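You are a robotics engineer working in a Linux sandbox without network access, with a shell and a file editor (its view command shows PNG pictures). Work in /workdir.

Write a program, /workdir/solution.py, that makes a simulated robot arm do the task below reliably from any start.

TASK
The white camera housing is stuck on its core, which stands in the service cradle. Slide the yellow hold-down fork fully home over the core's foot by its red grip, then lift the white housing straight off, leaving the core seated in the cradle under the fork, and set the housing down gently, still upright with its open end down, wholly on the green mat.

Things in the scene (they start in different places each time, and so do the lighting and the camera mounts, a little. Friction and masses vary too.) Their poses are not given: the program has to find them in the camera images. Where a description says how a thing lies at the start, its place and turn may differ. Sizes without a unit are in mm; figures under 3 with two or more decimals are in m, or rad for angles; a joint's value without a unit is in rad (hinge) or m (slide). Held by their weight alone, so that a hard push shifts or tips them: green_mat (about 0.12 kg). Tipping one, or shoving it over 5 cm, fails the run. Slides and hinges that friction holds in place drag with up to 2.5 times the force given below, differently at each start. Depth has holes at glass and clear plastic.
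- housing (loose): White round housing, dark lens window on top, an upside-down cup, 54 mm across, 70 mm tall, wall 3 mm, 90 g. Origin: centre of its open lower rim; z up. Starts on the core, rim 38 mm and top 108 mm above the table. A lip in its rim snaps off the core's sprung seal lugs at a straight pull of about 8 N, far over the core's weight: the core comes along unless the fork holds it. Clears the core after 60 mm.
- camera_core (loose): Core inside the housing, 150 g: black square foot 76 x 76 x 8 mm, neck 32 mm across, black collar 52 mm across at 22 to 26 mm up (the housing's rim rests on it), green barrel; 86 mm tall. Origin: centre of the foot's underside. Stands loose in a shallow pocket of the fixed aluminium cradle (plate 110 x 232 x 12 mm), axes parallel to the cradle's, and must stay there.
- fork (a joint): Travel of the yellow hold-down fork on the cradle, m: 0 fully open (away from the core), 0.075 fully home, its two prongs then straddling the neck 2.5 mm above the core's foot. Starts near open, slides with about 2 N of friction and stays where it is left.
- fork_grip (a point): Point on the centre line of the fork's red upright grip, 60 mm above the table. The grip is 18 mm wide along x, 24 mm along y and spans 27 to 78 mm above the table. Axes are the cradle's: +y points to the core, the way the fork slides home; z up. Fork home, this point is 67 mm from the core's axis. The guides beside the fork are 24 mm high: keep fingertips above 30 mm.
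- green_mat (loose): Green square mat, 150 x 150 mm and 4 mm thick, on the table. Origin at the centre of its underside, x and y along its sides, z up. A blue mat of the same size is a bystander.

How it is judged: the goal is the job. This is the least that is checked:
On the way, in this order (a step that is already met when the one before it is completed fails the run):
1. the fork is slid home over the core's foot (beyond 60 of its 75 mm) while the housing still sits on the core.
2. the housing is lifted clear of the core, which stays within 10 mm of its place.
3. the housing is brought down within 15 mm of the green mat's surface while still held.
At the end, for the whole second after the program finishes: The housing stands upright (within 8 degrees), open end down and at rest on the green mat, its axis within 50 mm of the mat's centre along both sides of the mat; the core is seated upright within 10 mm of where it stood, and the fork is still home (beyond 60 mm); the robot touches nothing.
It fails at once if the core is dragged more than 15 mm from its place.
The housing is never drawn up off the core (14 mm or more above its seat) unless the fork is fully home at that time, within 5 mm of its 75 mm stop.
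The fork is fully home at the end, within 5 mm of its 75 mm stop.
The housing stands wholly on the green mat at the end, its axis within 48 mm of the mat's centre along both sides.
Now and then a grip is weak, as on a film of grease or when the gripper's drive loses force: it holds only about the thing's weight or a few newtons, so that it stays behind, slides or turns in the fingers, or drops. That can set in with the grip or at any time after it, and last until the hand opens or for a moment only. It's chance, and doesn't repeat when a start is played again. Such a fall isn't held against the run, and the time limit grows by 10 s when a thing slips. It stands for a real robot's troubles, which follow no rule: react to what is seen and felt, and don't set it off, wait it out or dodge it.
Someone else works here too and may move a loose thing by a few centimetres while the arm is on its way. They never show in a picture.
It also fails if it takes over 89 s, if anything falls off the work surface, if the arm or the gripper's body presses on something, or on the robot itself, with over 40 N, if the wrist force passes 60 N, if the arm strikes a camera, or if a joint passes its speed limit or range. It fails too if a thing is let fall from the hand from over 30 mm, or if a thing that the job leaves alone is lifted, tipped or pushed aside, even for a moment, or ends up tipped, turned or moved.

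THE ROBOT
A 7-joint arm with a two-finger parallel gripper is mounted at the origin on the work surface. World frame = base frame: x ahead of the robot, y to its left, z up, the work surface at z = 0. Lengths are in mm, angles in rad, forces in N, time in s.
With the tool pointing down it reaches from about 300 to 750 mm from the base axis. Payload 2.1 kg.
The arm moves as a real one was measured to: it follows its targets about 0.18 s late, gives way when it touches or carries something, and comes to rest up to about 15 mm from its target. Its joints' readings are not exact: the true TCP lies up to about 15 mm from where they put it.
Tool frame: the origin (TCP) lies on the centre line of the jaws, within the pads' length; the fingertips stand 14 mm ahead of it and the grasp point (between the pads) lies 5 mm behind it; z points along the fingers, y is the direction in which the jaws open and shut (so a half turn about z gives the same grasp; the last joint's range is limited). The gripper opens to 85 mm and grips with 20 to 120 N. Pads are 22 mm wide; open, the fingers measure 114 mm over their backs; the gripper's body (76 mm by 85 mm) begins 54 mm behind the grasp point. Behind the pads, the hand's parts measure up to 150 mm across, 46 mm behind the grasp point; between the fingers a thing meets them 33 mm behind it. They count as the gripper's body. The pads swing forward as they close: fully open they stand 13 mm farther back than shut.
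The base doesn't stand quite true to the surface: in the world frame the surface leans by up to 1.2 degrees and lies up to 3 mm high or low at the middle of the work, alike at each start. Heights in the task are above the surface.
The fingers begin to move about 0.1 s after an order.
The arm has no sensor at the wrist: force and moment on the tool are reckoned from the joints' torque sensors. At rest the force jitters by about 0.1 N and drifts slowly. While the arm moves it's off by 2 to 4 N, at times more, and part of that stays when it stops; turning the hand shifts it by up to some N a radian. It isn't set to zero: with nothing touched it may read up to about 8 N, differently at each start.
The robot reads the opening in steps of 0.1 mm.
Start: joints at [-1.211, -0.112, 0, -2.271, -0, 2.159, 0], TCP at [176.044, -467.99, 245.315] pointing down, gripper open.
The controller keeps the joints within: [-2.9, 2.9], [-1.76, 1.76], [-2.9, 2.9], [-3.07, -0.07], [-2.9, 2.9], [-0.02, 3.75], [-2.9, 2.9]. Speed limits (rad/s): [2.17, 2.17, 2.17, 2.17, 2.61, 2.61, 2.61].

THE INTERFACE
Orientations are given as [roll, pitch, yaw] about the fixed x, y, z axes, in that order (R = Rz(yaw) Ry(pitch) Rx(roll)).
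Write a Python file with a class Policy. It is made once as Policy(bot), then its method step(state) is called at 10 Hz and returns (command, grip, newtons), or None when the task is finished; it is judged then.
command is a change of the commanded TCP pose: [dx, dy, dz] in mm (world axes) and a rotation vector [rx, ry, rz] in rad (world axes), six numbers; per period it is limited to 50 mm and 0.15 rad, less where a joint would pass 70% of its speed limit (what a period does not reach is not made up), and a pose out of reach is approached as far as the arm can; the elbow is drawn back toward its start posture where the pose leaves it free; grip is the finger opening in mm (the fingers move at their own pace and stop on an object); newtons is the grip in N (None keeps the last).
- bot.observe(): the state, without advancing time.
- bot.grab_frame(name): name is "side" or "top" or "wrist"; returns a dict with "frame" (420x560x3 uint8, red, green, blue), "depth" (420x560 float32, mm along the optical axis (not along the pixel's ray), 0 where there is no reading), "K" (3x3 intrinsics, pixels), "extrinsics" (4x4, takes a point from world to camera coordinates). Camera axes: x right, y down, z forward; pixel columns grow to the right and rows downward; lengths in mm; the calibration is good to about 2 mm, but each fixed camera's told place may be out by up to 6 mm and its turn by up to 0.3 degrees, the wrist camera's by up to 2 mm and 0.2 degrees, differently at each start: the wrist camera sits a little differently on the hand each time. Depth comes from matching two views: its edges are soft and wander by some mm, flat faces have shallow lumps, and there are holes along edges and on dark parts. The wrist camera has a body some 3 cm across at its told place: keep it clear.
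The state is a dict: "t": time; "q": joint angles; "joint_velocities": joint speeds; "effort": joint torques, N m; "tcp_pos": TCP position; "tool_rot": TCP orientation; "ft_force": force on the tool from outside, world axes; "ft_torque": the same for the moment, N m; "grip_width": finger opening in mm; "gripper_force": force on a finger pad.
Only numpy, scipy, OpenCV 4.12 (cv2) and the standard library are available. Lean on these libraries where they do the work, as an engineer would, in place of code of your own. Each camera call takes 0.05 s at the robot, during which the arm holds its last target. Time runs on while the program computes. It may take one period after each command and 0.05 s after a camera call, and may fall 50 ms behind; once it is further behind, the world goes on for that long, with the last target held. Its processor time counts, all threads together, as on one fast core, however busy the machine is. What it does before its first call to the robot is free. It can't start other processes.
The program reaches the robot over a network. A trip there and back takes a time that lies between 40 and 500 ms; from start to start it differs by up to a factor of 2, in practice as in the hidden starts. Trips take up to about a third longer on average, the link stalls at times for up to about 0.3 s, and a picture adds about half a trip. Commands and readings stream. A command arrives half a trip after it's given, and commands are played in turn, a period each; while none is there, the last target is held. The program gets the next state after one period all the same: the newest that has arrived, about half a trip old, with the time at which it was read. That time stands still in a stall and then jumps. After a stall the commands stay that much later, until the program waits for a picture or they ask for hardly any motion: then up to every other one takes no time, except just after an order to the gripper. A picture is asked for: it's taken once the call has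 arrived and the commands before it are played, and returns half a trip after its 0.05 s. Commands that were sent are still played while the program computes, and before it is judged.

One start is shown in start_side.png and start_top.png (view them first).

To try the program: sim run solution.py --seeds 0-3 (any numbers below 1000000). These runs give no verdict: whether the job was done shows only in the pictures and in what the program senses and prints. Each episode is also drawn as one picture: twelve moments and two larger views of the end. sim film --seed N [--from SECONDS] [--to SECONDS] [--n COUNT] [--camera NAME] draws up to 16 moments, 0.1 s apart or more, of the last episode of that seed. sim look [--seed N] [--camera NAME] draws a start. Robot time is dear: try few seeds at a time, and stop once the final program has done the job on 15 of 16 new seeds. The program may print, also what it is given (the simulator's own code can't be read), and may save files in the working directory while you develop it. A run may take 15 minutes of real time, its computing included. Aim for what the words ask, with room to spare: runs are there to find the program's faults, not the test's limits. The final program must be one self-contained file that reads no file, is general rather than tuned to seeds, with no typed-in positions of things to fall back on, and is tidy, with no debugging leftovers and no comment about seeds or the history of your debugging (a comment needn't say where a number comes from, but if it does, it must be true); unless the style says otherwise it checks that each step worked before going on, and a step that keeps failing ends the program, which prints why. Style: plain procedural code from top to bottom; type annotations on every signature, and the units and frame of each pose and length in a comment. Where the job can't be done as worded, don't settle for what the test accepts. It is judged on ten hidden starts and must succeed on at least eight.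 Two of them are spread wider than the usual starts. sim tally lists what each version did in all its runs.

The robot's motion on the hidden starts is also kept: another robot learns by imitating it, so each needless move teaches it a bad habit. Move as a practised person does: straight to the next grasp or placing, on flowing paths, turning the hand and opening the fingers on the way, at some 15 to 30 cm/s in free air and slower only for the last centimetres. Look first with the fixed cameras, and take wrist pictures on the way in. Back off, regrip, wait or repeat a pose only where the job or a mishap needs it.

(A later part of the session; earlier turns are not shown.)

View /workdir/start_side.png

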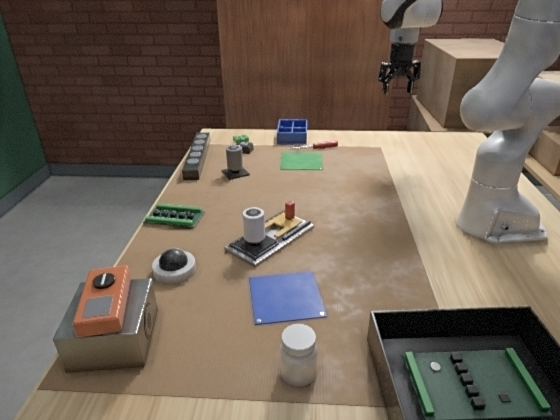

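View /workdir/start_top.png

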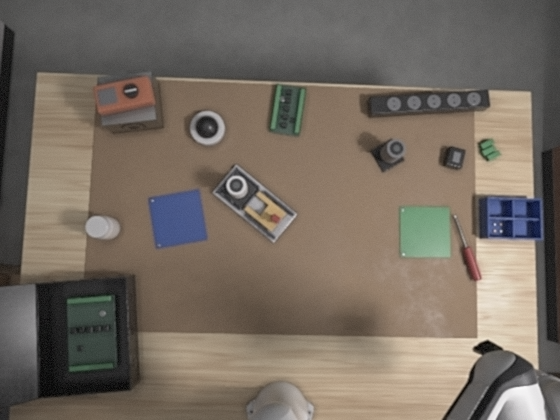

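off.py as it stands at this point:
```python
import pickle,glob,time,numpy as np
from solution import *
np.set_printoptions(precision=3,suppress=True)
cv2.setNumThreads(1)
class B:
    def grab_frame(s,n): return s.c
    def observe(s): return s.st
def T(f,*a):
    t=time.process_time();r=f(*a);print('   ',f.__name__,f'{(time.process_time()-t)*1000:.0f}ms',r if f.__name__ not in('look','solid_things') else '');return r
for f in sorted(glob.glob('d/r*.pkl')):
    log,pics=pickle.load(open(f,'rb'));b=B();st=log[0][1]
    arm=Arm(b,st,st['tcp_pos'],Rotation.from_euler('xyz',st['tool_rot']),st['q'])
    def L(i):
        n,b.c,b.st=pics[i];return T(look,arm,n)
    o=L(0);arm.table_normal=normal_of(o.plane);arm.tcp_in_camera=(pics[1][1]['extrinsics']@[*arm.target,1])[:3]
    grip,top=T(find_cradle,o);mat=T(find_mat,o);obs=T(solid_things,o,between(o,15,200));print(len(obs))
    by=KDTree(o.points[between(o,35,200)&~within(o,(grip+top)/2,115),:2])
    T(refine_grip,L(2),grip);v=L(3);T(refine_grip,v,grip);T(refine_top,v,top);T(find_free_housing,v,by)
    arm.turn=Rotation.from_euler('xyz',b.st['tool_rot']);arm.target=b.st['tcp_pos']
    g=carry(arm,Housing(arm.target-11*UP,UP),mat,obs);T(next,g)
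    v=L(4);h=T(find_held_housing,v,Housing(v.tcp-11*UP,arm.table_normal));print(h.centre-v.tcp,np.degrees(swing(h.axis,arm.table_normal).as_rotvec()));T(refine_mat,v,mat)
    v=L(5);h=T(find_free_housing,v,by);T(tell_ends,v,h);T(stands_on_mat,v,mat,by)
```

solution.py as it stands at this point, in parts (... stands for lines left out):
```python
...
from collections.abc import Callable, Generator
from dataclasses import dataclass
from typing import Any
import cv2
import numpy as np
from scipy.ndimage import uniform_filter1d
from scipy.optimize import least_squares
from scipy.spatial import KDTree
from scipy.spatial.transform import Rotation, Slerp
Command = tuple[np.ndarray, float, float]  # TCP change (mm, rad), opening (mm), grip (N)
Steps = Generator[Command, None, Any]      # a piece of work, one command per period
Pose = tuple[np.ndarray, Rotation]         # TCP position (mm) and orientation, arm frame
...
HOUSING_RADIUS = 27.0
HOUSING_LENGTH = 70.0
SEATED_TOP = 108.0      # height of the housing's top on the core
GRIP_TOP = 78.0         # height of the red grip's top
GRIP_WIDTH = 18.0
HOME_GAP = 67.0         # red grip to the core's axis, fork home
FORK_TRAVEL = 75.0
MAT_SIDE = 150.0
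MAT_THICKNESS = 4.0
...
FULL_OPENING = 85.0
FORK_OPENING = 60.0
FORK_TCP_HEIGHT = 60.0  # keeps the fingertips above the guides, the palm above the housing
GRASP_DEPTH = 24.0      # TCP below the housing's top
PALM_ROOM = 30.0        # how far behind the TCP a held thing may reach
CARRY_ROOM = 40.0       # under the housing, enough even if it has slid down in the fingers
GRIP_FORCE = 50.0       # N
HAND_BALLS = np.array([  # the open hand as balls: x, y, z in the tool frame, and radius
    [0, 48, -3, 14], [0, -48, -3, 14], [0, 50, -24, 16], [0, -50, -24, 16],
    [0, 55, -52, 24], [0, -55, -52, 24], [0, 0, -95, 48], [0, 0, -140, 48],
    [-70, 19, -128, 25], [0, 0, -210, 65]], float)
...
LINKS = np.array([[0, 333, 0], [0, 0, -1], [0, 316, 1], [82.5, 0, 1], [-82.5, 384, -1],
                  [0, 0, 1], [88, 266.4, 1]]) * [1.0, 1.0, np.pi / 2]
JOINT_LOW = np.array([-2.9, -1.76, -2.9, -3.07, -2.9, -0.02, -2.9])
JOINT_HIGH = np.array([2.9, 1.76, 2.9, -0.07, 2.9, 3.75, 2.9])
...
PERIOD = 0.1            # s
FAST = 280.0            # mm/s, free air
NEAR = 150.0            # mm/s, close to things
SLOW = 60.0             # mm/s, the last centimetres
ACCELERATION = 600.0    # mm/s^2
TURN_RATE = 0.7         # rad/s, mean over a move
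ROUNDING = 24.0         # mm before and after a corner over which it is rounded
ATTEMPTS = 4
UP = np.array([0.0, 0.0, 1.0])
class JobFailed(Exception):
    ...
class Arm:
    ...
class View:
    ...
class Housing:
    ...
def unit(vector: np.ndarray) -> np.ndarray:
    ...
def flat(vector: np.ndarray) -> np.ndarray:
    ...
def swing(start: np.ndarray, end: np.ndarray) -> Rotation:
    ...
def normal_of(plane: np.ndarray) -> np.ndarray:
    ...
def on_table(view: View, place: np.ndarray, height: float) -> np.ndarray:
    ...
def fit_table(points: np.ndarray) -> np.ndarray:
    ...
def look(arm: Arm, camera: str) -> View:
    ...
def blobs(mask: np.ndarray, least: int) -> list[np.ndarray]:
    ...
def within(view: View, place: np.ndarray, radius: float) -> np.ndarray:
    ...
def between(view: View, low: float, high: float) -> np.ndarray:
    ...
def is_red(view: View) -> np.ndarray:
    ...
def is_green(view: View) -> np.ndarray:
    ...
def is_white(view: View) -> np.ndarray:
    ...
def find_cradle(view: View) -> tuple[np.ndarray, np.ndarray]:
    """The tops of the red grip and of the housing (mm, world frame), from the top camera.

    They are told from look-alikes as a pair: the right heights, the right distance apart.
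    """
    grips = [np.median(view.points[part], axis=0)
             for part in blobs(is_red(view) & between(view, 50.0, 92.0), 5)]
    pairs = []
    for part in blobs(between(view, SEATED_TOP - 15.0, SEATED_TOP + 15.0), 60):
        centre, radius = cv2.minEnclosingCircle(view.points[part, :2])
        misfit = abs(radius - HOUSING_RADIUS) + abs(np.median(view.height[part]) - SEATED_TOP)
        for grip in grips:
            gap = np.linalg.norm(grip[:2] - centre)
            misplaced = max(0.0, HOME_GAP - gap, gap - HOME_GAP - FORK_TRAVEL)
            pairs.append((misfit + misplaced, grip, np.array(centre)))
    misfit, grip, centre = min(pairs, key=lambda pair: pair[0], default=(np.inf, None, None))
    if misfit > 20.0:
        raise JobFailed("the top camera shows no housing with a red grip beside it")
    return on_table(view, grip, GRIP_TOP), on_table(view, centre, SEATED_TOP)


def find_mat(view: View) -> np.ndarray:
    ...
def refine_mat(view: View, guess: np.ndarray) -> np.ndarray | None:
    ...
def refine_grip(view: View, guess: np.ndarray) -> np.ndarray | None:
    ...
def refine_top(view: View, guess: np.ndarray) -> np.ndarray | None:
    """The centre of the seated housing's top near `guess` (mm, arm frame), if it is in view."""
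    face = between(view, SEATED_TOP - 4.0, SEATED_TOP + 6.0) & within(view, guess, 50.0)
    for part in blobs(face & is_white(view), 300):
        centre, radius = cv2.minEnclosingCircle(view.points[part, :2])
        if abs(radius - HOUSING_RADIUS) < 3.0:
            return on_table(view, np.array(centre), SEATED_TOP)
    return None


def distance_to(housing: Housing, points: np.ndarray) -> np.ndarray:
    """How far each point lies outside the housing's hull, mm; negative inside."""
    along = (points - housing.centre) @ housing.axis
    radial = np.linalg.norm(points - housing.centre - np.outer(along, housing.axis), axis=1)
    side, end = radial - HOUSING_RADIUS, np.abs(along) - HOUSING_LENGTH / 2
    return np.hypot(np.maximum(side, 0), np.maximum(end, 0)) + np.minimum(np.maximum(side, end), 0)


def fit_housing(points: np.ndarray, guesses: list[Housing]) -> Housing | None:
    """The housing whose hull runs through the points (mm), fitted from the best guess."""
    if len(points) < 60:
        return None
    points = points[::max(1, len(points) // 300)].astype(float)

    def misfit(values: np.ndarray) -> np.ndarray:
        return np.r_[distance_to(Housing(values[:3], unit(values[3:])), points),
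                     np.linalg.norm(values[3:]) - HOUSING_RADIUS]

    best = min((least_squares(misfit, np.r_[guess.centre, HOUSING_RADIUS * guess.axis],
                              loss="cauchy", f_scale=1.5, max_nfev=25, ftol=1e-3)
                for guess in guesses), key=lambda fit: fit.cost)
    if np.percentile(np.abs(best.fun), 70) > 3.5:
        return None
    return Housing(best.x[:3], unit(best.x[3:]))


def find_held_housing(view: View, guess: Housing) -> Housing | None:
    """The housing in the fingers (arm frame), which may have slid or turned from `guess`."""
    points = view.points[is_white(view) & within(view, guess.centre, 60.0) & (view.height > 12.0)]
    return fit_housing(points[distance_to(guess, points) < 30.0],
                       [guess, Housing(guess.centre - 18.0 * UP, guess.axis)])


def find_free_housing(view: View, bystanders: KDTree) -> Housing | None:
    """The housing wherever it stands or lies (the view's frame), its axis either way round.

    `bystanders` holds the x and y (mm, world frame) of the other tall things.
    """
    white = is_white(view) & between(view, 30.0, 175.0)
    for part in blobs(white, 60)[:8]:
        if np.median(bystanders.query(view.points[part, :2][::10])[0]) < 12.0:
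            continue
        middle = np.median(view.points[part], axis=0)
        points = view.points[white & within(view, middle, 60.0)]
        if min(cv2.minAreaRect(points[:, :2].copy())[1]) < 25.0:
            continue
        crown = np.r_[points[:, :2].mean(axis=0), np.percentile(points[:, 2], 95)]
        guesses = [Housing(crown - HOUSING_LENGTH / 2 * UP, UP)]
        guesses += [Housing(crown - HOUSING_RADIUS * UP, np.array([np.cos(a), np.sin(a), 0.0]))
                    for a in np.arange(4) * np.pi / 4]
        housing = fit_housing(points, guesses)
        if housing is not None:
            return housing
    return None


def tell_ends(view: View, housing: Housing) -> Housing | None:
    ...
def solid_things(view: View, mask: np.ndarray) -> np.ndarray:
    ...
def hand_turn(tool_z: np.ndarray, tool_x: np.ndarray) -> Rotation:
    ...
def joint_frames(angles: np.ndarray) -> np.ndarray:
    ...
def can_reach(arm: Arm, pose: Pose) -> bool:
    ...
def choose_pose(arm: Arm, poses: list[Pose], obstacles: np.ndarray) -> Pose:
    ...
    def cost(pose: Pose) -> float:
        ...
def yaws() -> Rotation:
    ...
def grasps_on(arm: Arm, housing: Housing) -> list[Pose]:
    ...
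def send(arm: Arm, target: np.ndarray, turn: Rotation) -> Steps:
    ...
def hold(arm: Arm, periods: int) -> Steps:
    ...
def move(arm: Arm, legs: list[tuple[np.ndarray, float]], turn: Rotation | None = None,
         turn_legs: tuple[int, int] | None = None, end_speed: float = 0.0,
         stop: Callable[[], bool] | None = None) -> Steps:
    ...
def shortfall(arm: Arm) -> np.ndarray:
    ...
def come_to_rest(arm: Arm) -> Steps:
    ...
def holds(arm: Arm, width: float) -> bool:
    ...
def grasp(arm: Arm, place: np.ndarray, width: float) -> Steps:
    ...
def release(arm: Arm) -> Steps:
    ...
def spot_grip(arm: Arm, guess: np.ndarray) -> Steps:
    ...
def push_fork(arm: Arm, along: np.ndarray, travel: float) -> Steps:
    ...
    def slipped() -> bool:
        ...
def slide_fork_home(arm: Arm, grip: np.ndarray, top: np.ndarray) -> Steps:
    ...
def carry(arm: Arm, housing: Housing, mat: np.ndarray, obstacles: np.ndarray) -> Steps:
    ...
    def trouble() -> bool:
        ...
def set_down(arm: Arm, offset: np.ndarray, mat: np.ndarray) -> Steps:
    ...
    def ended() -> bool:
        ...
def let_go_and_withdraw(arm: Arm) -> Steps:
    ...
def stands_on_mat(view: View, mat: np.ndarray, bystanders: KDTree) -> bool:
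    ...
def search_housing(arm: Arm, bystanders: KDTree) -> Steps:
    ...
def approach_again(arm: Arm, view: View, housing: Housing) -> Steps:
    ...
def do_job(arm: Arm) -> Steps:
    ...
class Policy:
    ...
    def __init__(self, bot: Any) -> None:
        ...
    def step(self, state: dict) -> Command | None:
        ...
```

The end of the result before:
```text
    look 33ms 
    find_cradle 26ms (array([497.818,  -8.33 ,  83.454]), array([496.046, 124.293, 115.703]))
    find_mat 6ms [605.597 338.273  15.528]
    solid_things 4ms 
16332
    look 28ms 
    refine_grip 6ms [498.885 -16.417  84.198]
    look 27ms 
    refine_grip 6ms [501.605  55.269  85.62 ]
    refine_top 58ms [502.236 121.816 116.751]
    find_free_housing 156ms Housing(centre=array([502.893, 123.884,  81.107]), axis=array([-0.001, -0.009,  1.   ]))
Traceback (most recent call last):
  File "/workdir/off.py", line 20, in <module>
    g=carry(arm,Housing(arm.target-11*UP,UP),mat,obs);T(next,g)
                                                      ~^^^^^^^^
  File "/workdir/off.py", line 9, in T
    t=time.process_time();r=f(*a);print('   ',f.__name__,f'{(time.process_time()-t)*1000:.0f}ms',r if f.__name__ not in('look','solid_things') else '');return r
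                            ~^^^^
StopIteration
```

```bash
cd /workdir; sed -i 's/cv2.minEnclosingCircle(view.points\[part, :2\])/cv2.minEnclosingCircle(cv2.convexHull(view.points[part, :2]))/' solution.py; sed -i "s/    g=carry/    arm.state=dict(b.st,grip_width=52);g=carry/" off.py; python3 off.py
```

```text
    look 27ms 
    find_cradle 22ms (array([497.818,  -8.33 ,  83.454]), array([496.046, 124.293, 115.703]))
    find_mat 6ms [605.597 338.273  15.528]
    solid_things 4ms 
16332
    look 26ms 
    refine_grip 6ms [498.885 -16.417  84.198]
    look 25ms 
    refine_grip 5ms [501.605  55.269  85.62 ]
    refine_top 8ms [502.236 121.816 116.751]
    find_free_housing 135ms Housing(centre=array([502.893, 123.884,  81.107]), axis=array([-0.001, -0.009,  1.   ]))
    next 32ms (array([-0.005, -0.049,  2.912,  0.   ,  0.   ,  0.   ]), 85.0, 50.0)
    look 19ms 
    find_held_housing 57ms Housing(centre=array([585.93 , 324.606, 117.357]), axis=array([ 0.04 , -0.031,  0.999]))
[-0.437  0.993 -9.591] [-0.815 -2.405 -0.042]
    refine_mat 32ms [627.165 325.513  17.273]
    look 15ms 
    find_free_housing 154ms Housing(centre=array([612.221, 322.939, 121.564]), axis=array([-0.012,  0.003,  1.   ]))
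    tell_ends 32ms Housing(centre=array([612.221, 322.939, 121.564]), axis=array([ 0.012, -0.003, -1.   ]))
    stands_on_mat 218ms False
    look 21ms 
    find_cradle 16ms (array([477.863, -78.413,  80.922]), array([538.6  ,  43.992, 112.634]))
    find_mat 6ms [ 482.084 -336.764    3.062]
    solid_things 3ms 
15414
    look 27ms 
    refine_grip 6ms [481.87  -85.149  84.393]
    look 23ms 
    refine_grip 6ms [513.663 -24.099  85.651]
    refine_top 9ms [542.79   35.488 116.485]
    find_free_housing 112ms Housing(centre=array([543.243,  38.746,  80.841]), axis=array([-0.006, -0.006,  1.   ]))
    next 32ms (array([ 0.005, -0.042,  2.819,  0.   ,  0.   ,  0.   ]), 85.0, 50.0)
    look 14ms 
    find_held_housing 61ms Housing(centre=array([ 473.989, -318.251,  106.14 ]), axis=array([ 0.02 , -0.022,  1.   ]))
[  1.054   1.557 -10.266] [-0.393 -1.04  -0.015]
    refine_mat 34ms [ 484.498 -342.609    7.762]
    look 20ms 
    find_free_housing 153ms Housing(centre=array([ 474.726, -334.671,  111.897]), axis=array([0.004, 0.   , 1.   ]))
    tell_ends 31ms Housing(centre=array([ 474.726, -334.671,  111.897]), axis=array([-0.004, -0.   , -1.   ]))
    stands_on_mat 233ms False
    look 16ms 
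    find_cradle 20ms (array([663.233,  -5.244,  75.196]), array([643.957, 123.455, 107.713]))
    find_mat 6ms [583.771 305.505   7.23 ]
    solid_things 3ms 
14985
    look 15ms 
    refine_grip 6ms [668.898 -19.358  85.124]
    look 14ms 
    refine_grip 6ms [661.192  46.68   87.207]
    refine_top 13ms [651.566 112.618 118.497]
    find_free_housing 122ms Housing(centre=array([650.326, 115.595,  83.395]), axis=array([-0.003, -0.006,  1.   ]))
    next 30ms (array([-0.004, -0.057,  2.894,  0.   ,  0.   ,  0.   ]), 85.0, 50.0)
    look 15ms 
    find_held_housing 66ms Housing(centre=array([582.92 , 298.448, 110.272]), axis=array([ 0.031, -0.025,  0.999]))
[-1.959  2.885 -9.707] [-0.281 -1.845 -0.037]
    refine_mat 32ms [592.88  296.503  16.947]
    look 15ms 
    find_free_housing 188ms Housing(centre=array([586.948, 296.95 ,  51.152]), axis=array([-0.006, -0.02 ,  1.   ]))
    tell_ends 30ms Housing(centre=array([586.948, 296.95 ,  51.152]), axis=array([-0.006, -0.02 ,  1.   ]))
    stands_on_mat 244ms True
```

```bash
cd /workdir; python3 - <<'E'
s=open('solution.py').read()
a=s.index('def fit_housing');b=s.index('def find_free_housing')
s=s[:a]+'''def fit_housing(points: np.ndarray, eye: np.ndarray, guesses: list[Housing]) -> Housing | None:
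    """The housing whose hull runs through the points seen from `eye` (mm, the view's frame)."""
    points = points[::max(1, len(points) // 300)].astype(float)

    def misfit(values: np.ndarray) -> np.ndarray:
        return np.r_[distance_to(Housing(values[:3], unit(values[3:])), points),
                     np.linalg.norm(values[3:]) - HOUSING_RADIUS]

    fits = [least_squares(misfit, np.r_[guess.centre, HOUSING_RADIUS * guess.axis],
                          loss="cauchy", f_scale=1.5, max_nfev=25, ftol=1e-3) for guess in guesses]
    surface = np.linalg.norm(points - eye, axis=1).mean()
    for fit in sorted(fits, key=lambda fit: fit.cost):
        behind_surface = np.linalg.norm(fit.x[:3] - eye) > surface
        if behind_surface and np.percentile(np.abs(fit.fun), 70) < 3.5:
            return Housing(fit.x[:3], unit(fit.x[3:]))
    return None


def find_held_housing(view: View, guess: Housing) -> Housing | None:
    """The housing in the fingers (arm frame), which may have slid or turned from `guess`."""
    points = view.points[is_white(view) & within(view, guess.centre, 60.0) & (view.height > 12.0)]
    points = points[distance_to(guess, points) < 30.0]
    if len(points) < 300:
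        return None
    centre = flat(guess.centre) + (np.percentile(points[:, 2], 85) - HOUSING_LENGTH / 2) * UP
    return fit_housing(points, view.eye, [Housing(centre, guess.axis)])


'''+s[b:]
s=s.replace("fit_housing(points, guesses)","fit_housing(points, view.eye, guesses)")
s=s.replace("        if min(cv2.minAreaRect(points[:, :2].copy())[1]) < 25.0:","        if len(points) < 60 or min(cv2.minAreaRect(points[:, :2].copy())[1]) < 25.0:")
open('solution.py','w').write(s)
E
python3 off.py | grep -v -e look -e refine -e _mat\ [0-9]ms; cat solution.py harness.txt > dev.py; rm -rf old; mkdir old; cp d/r* old
```

```text
    find_cradle 20ms (array([497.818,  -8.33 ,  83.454]), array([496.046, 124.293, 115.703]))
    solid_things 3ms 
16332
    find_free_housing 132ms Housing(centre=array([502.893, 123.884,  81.107]), axis=array([-0.001, -0.009,  1.   ]))
    next 33ms (array([-0.005, -0.049,  2.912,  0.   ,  0.   ,  0.   ]), 85.0, 50.0)
    find_held_housing 20ms Housing(centre=array([585.93 , 324.606, 117.357]), axis=array([ 0.04 , -0.031,  0.999]))
[-0.437  0.993 -9.591] [-0.815 -2.405 -0.042]
    find_free_housing 332ms Housing(centre=array([617.299, 322.879,  52.066]), axis=array([-0.027, -0.024,  0.999]))
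    tell_ends 32ms Housing(centre=array([617.299, 322.879,  52.066]), axis=array([-0.027, -0.024,  0.999]))
    stands_on_mat 388ms True
    find_cradle 15ms (array([477.863, -78.413,  80.922]), array([538.6  ,  43.992, 112.634]))
    solid_things 3ms 
15414
    find_free_housing 108ms Housing(centre=array([543.243,  38.746,  80.841]), axis=array([-0.006, -0.006,  1.   ]))
    next 31ms (array([ 0.005, -0.042,  2.819,  0.   ,  0.   ,  0.   ]), 85.0, 50.0)
    find_held_housing 17ms Housing(centre=array([ 473.989, -318.251,  106.14 ]), axis=array([ 0.02 , -0.022,  1.   ]))
[  1.054   1.557 -10.266] [-0.393 -1.04  -0.015]
    find_free_housing 328ms None
Traceback (most recent call last):
  File "/workdir/off.py", line 22, in <module>
    v=L(5);h=T(find_free_housing,v,by);T(tell_ends,v,h);T(stands_on_mat,v,mat,by)
                                       ~^^^^^^^^^^^^^^^
  File "/workdir/off.py", line 9, in T
    t=time.process_time();r=f(*a);print('   ',f.__name__,f'{(time.process_time()-t)*1000:.0f}ms',r if f.__name__ not in('look','solid_things') else '');return r
                            ~^^^^
  File "/workdir/solution.py", line 343, in tell_ends
    facing = housing.axis * np.sign((view.eye - housing.centre) @ housing.axis)
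             ^^^^^^^^^^^^
AttributeError: 'NoneType' object has no attribute 'axis'
```

```bash
cd /workdir; python3 - <<'E'
s=open('solution.py').read()
a=s.index('    def misfit(values');b=s.index('def find_held_housing')
s=s[:a]+'''    def shifted(guess: Housing, change: np.ndarray) -> Housing:
        """`change` holds how far the centre moves, and the top about the centre, in mm."""
        return Housing(guess.centre + change[:3], unit(guess.axis + change[3:] / HOUSING_LENGTH * 2))

    def misfit(change: np.ndarray, guess: Housing) -> np.ndarray:
        return np.r_[distance_to(shifted(guess, change), points), change[3:] @ guess.axis]

    fits = [(least_squares(misfit, np.zeros(6), args=(guess,), loss="cauchy", f_scale=1.5,
                           x_scale=4.0, max_nfev=25, ftol=1e-3), guess) for guess in guesses]
    surface = np.linalg.norm(points - eye, axis=1).mean()
    for fit, guess in sorted(fits, key=lambda pair: pair[0].cost):
        housing = shifted(guess, fit.x)
        behind_surface = np.linalg.norm(housing.centre - eye) > surface
        if behind_surface and np.percentile(np.abs(fit.fun), 70) < 3.5:
            return housing
    return None


'''+s[b:]
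open('solution.py','w').write(s)
E
cat >> off.py <<'E'
    ims=globals().get('ims',[])
    for i in (4,5):
        v=L(i);m=is_white(v)&(v.height>12);im=b.c['frame'][...,::-1].copy();im[m]=(255,0,255);ims.append(im)
cv2.imwrite('m.png',np.vstack([np.hstack(ims[::2]),np.hstack(ims[1::2])]))
E
python3 off.py | grep -v -e look -e refine -e _mat\ [0-9]ms
```

View /workdir/m.png

```text
    find_cradle 18ms (array([497.818,  -8.33 ,  83.454]), array([496.046, 124.293, 115.703]))
    solid_things 3ms 
16332
    find_free_housing 135ms Housing(centre=array([502.893, 123.882,  81.107]), axis=array([-0.001, -0.009,  1.   ]))
    next 31ms (array([-0.005, -0.049,  2.912,  0.   ,  0.   ,  0.   ]), 85.0, 50.0)
    find_held_housing 17ms Housing(centre=array([585.95 , 324.61 , 117.356]), axis=array([ 0.042, -0.031,  0.999]))
[-0.417  0.997 -9.592] [-0.783 -2.535 -0.044]
    find_free_housing 716ms None
Traceback (most recent call last):
  File "/workdir/off.py", line 22, in <module>
    v=L(5);h=T(find_free_housing,v,by);T(tell_ends,v,h);T(stands_on_mat,v,mat,by)
                                       ~^^^^^^^^^^^^^^^
  File "/workdir/off.py", line 9, in T
    t=time.process_time();r=f(*a);print('   ',f.__name__,f'{(time.process_time()-t)*1000:.0f}ms',r if f.__name__ not in('look','solid_things') else '');return r
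                            ~^^^^
  File "/workdir/solution.py", line 347, in tell_ends
    facing = housing.axis * np.sign((view.eye - housing.centre) @ housing.axis)
             ^^^^^^^^^^^^
AttributeError: 'NoneType' object has no attribute 'axis'
```

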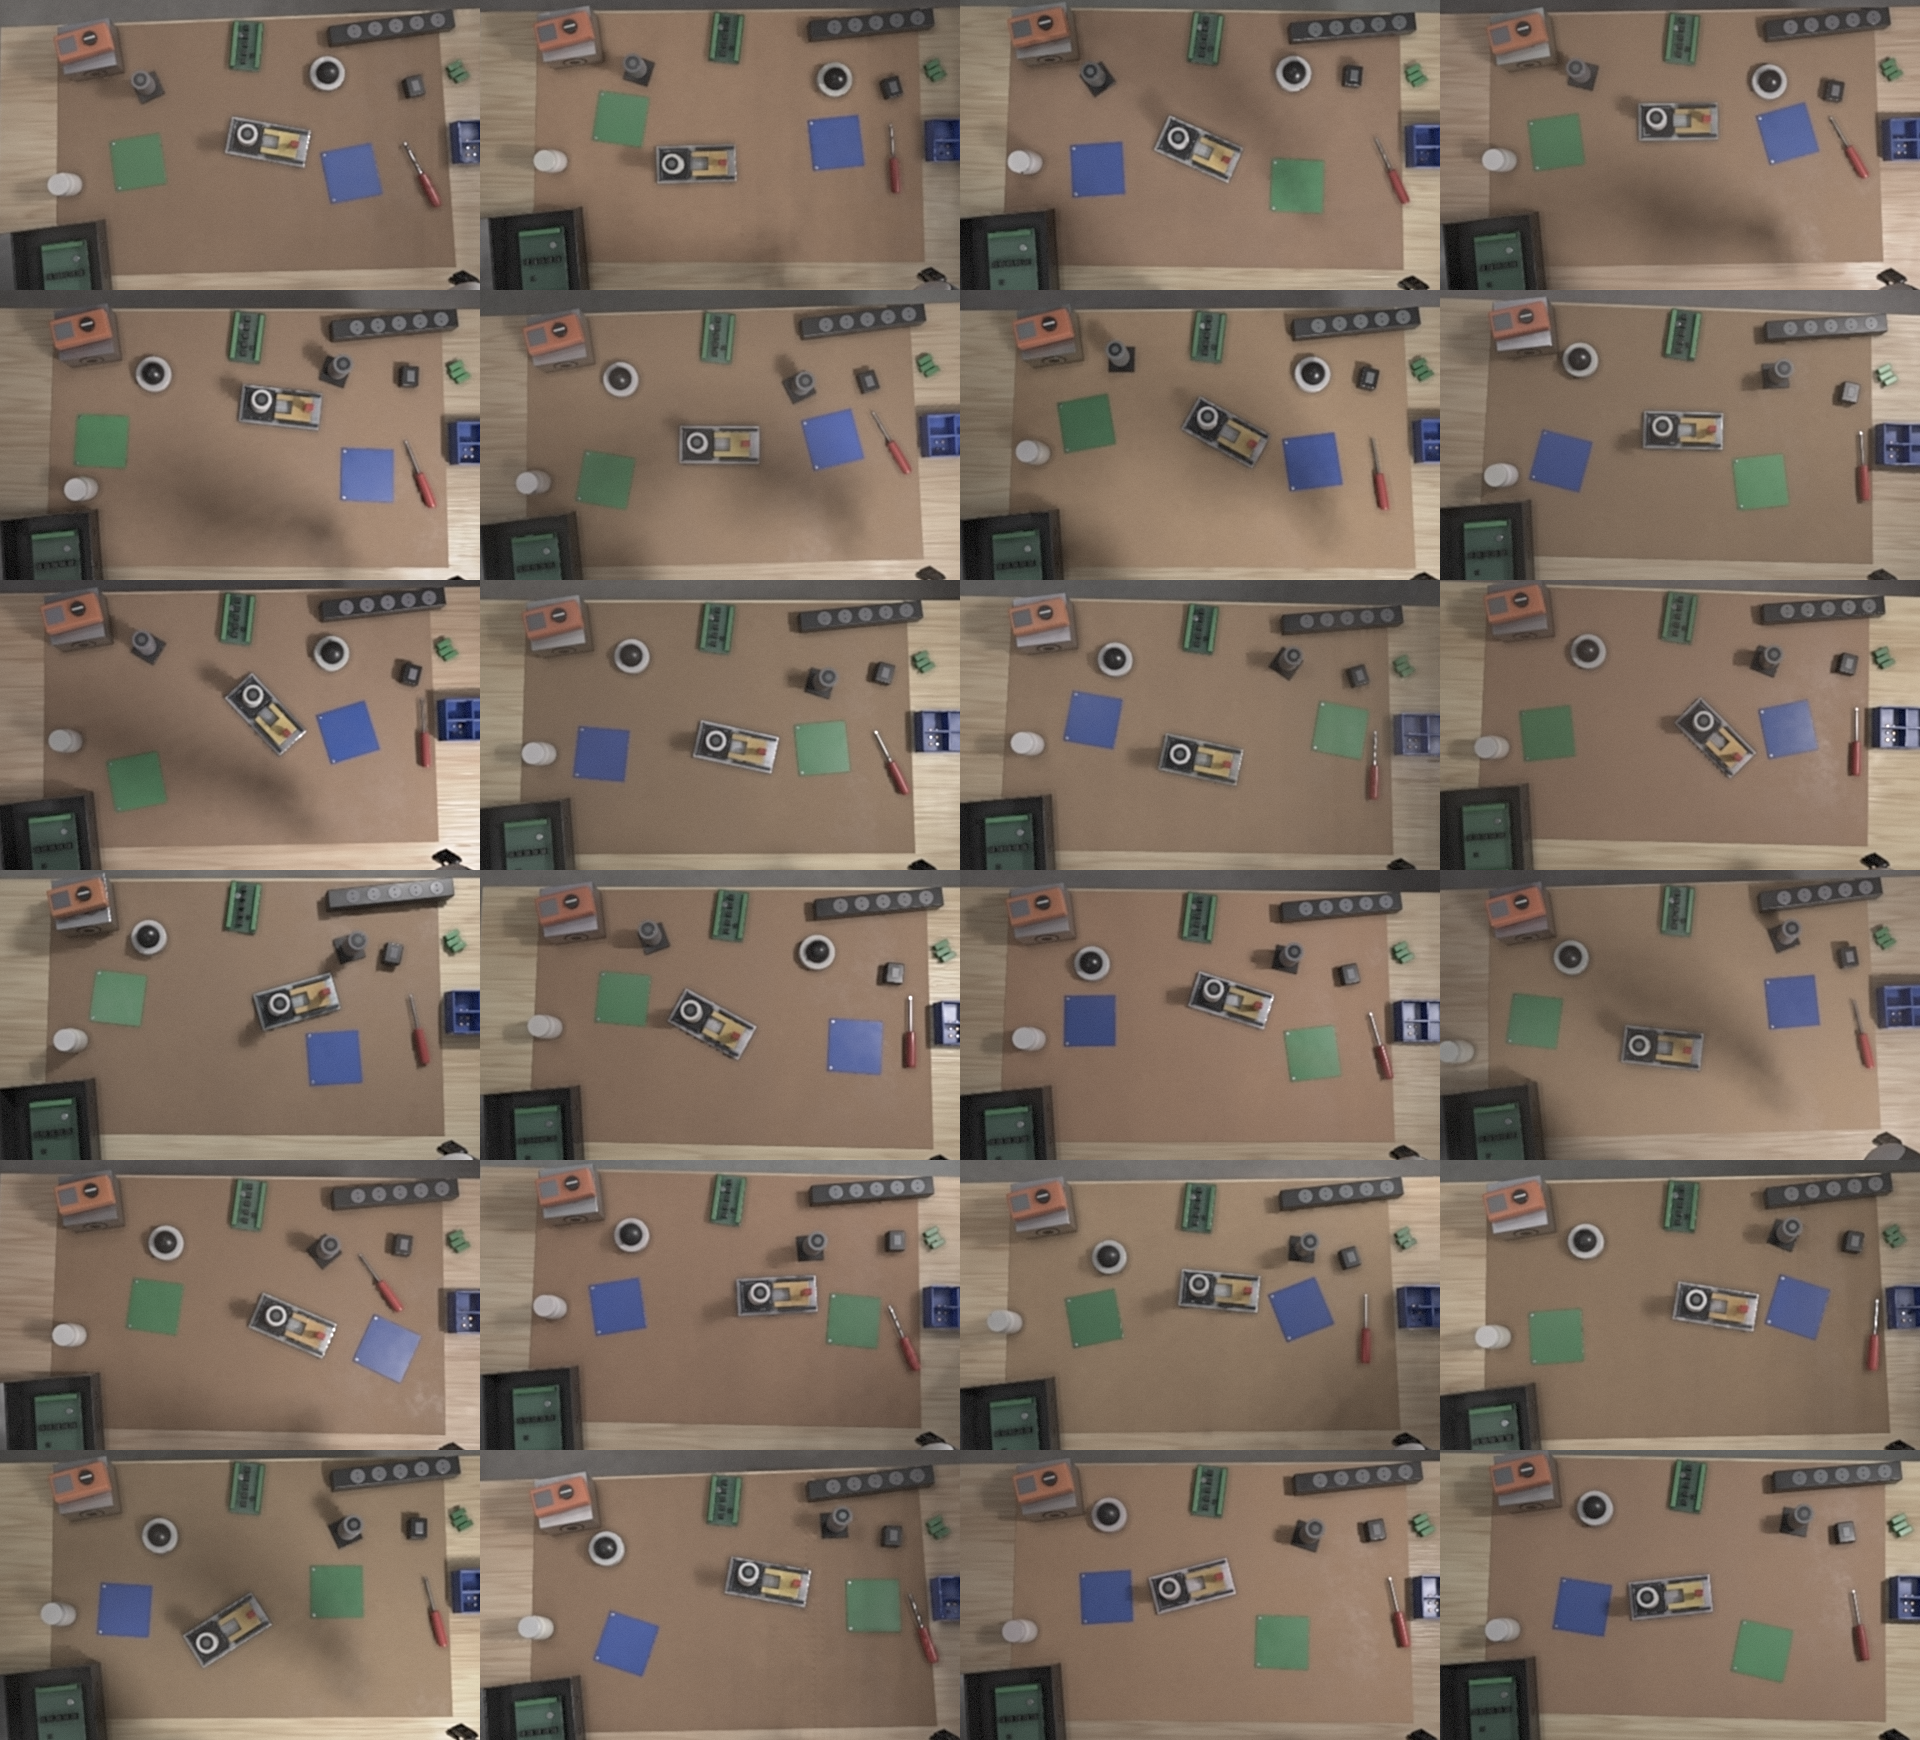

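```bash
cd /workdir; python3 - <<'E'
s=open('solution.py').read()
s=s.replace('''    white = is_white(view) & between(view, 30.0, 175.0)
''','''    white = is_white(view) & between(view, 30.0, 175.0)
    if view.tcp is not None:
        white &= view.points[..., 2] < view.tcp[2] - 12.0  # leaves out glints on the fingers
''')
s=s.replace("crown = np.r_[points[:, :2].mean(axis=0), np.percentile(points[:, 2], 95)]","crown = np.r_[points[:, :2].mean(axis=0), np.percentile(view.points[part, 2], 90)]")
open('solution.py','w').write(s)
E
python3 off.py | grep -v -e look -e refine -e _mat\ [0-9]ms
```

View /workdir/m.png

```text
    find_cradle 22ms (array([497.818,  -8.33 ,  83.454]), array([496.046, 124.293, 115.703]))
    solid_things 4ms 
16332
    find_free_housing 3ms None
    next 36ms (array([-0.005, -0.049,  2.912,  0.   ,  0.   ,  0.   ]), 85.0, 50.0)
    find_held_housing 25ms Housing(centre=array([585.95 , 324.61 , 117.356]), axis=array([ 0.042, -0.031,  0.999]))
[-0.417  0.997 -9.592] [-0.783 -2.535 -0.044]
    find_free_housing 147ms Housing(centre=array([615.942, 322.398,  51.686]), axis=array([ 0.003, -0.016,  1.   ]))
    tell_ends 39ms Housing(centre=array([615.942, 322.398,  51.686]), axis=array([ 0.003, -0.016,  1.   ]))
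    stands_on_mat 209ms True
    find_cradle 16ms (array([477.863, -78.413,  80.922]), array([538.6  ,  43.992, 112.634]))
    solid_things 3ms 
15414
    find_free_housing 3ms None
    next 33ms (array([ 0.005, -0.042,  2.819,  0.   ,  0.   ,  0.   ]), 85.0, 50.0)
    find_held_housing 26ms Housing(centre=array([ 473.989, -318.251,  106.14 ]), axis=array([ 0.02 , -0.022,  1.   ]))
[  1.054   1.557 -10.266] [-0.393 -1.041 -0.015]
    find_free_housing 122ms Housing(centre=array([ 475.764, -336.226,   41.987]), axis=array([ 0.   , -0.016,  1.   ]))
    tell_ends 42ms Housing(centre=array([ 475.764, -336.226,   41.987]), axis=array([ 0.   , -0.016,  1.   ]))
    stands_on_mat 168ms True
    find_cradle 18ms (array([663.233,  -5.244,  75.196]), array([643.957, 123.455, 107.713]))
    solid_things 3ms 
14985
    find_free_housing 3ms None
    next 30ms (array([-0.004, -0.057,  2.894,  0.   ,  0.   ,  0.   ]), 85.0, 50.0)
    find_held_housing 19ms Housing(centre=array([582.935, 298.456, 110.268]), axis=array([ 0.031, -0.024,  0.999]))
[-1.945  2.893 -9.71 ] [-0.228 -1.876 -0.037]
    find_free_housing 152ms Housing(centre=array([586.603, 296.915,  51.209]), axis=array([-0.005, -0.021,  1.   ]))
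    tell_ends 30ms Housing(centre=array([586.603, 296.915,  51.209]), axis=array([-0.005, -0.021,  1.   ]))
    stands_on_mat 214ms True
```

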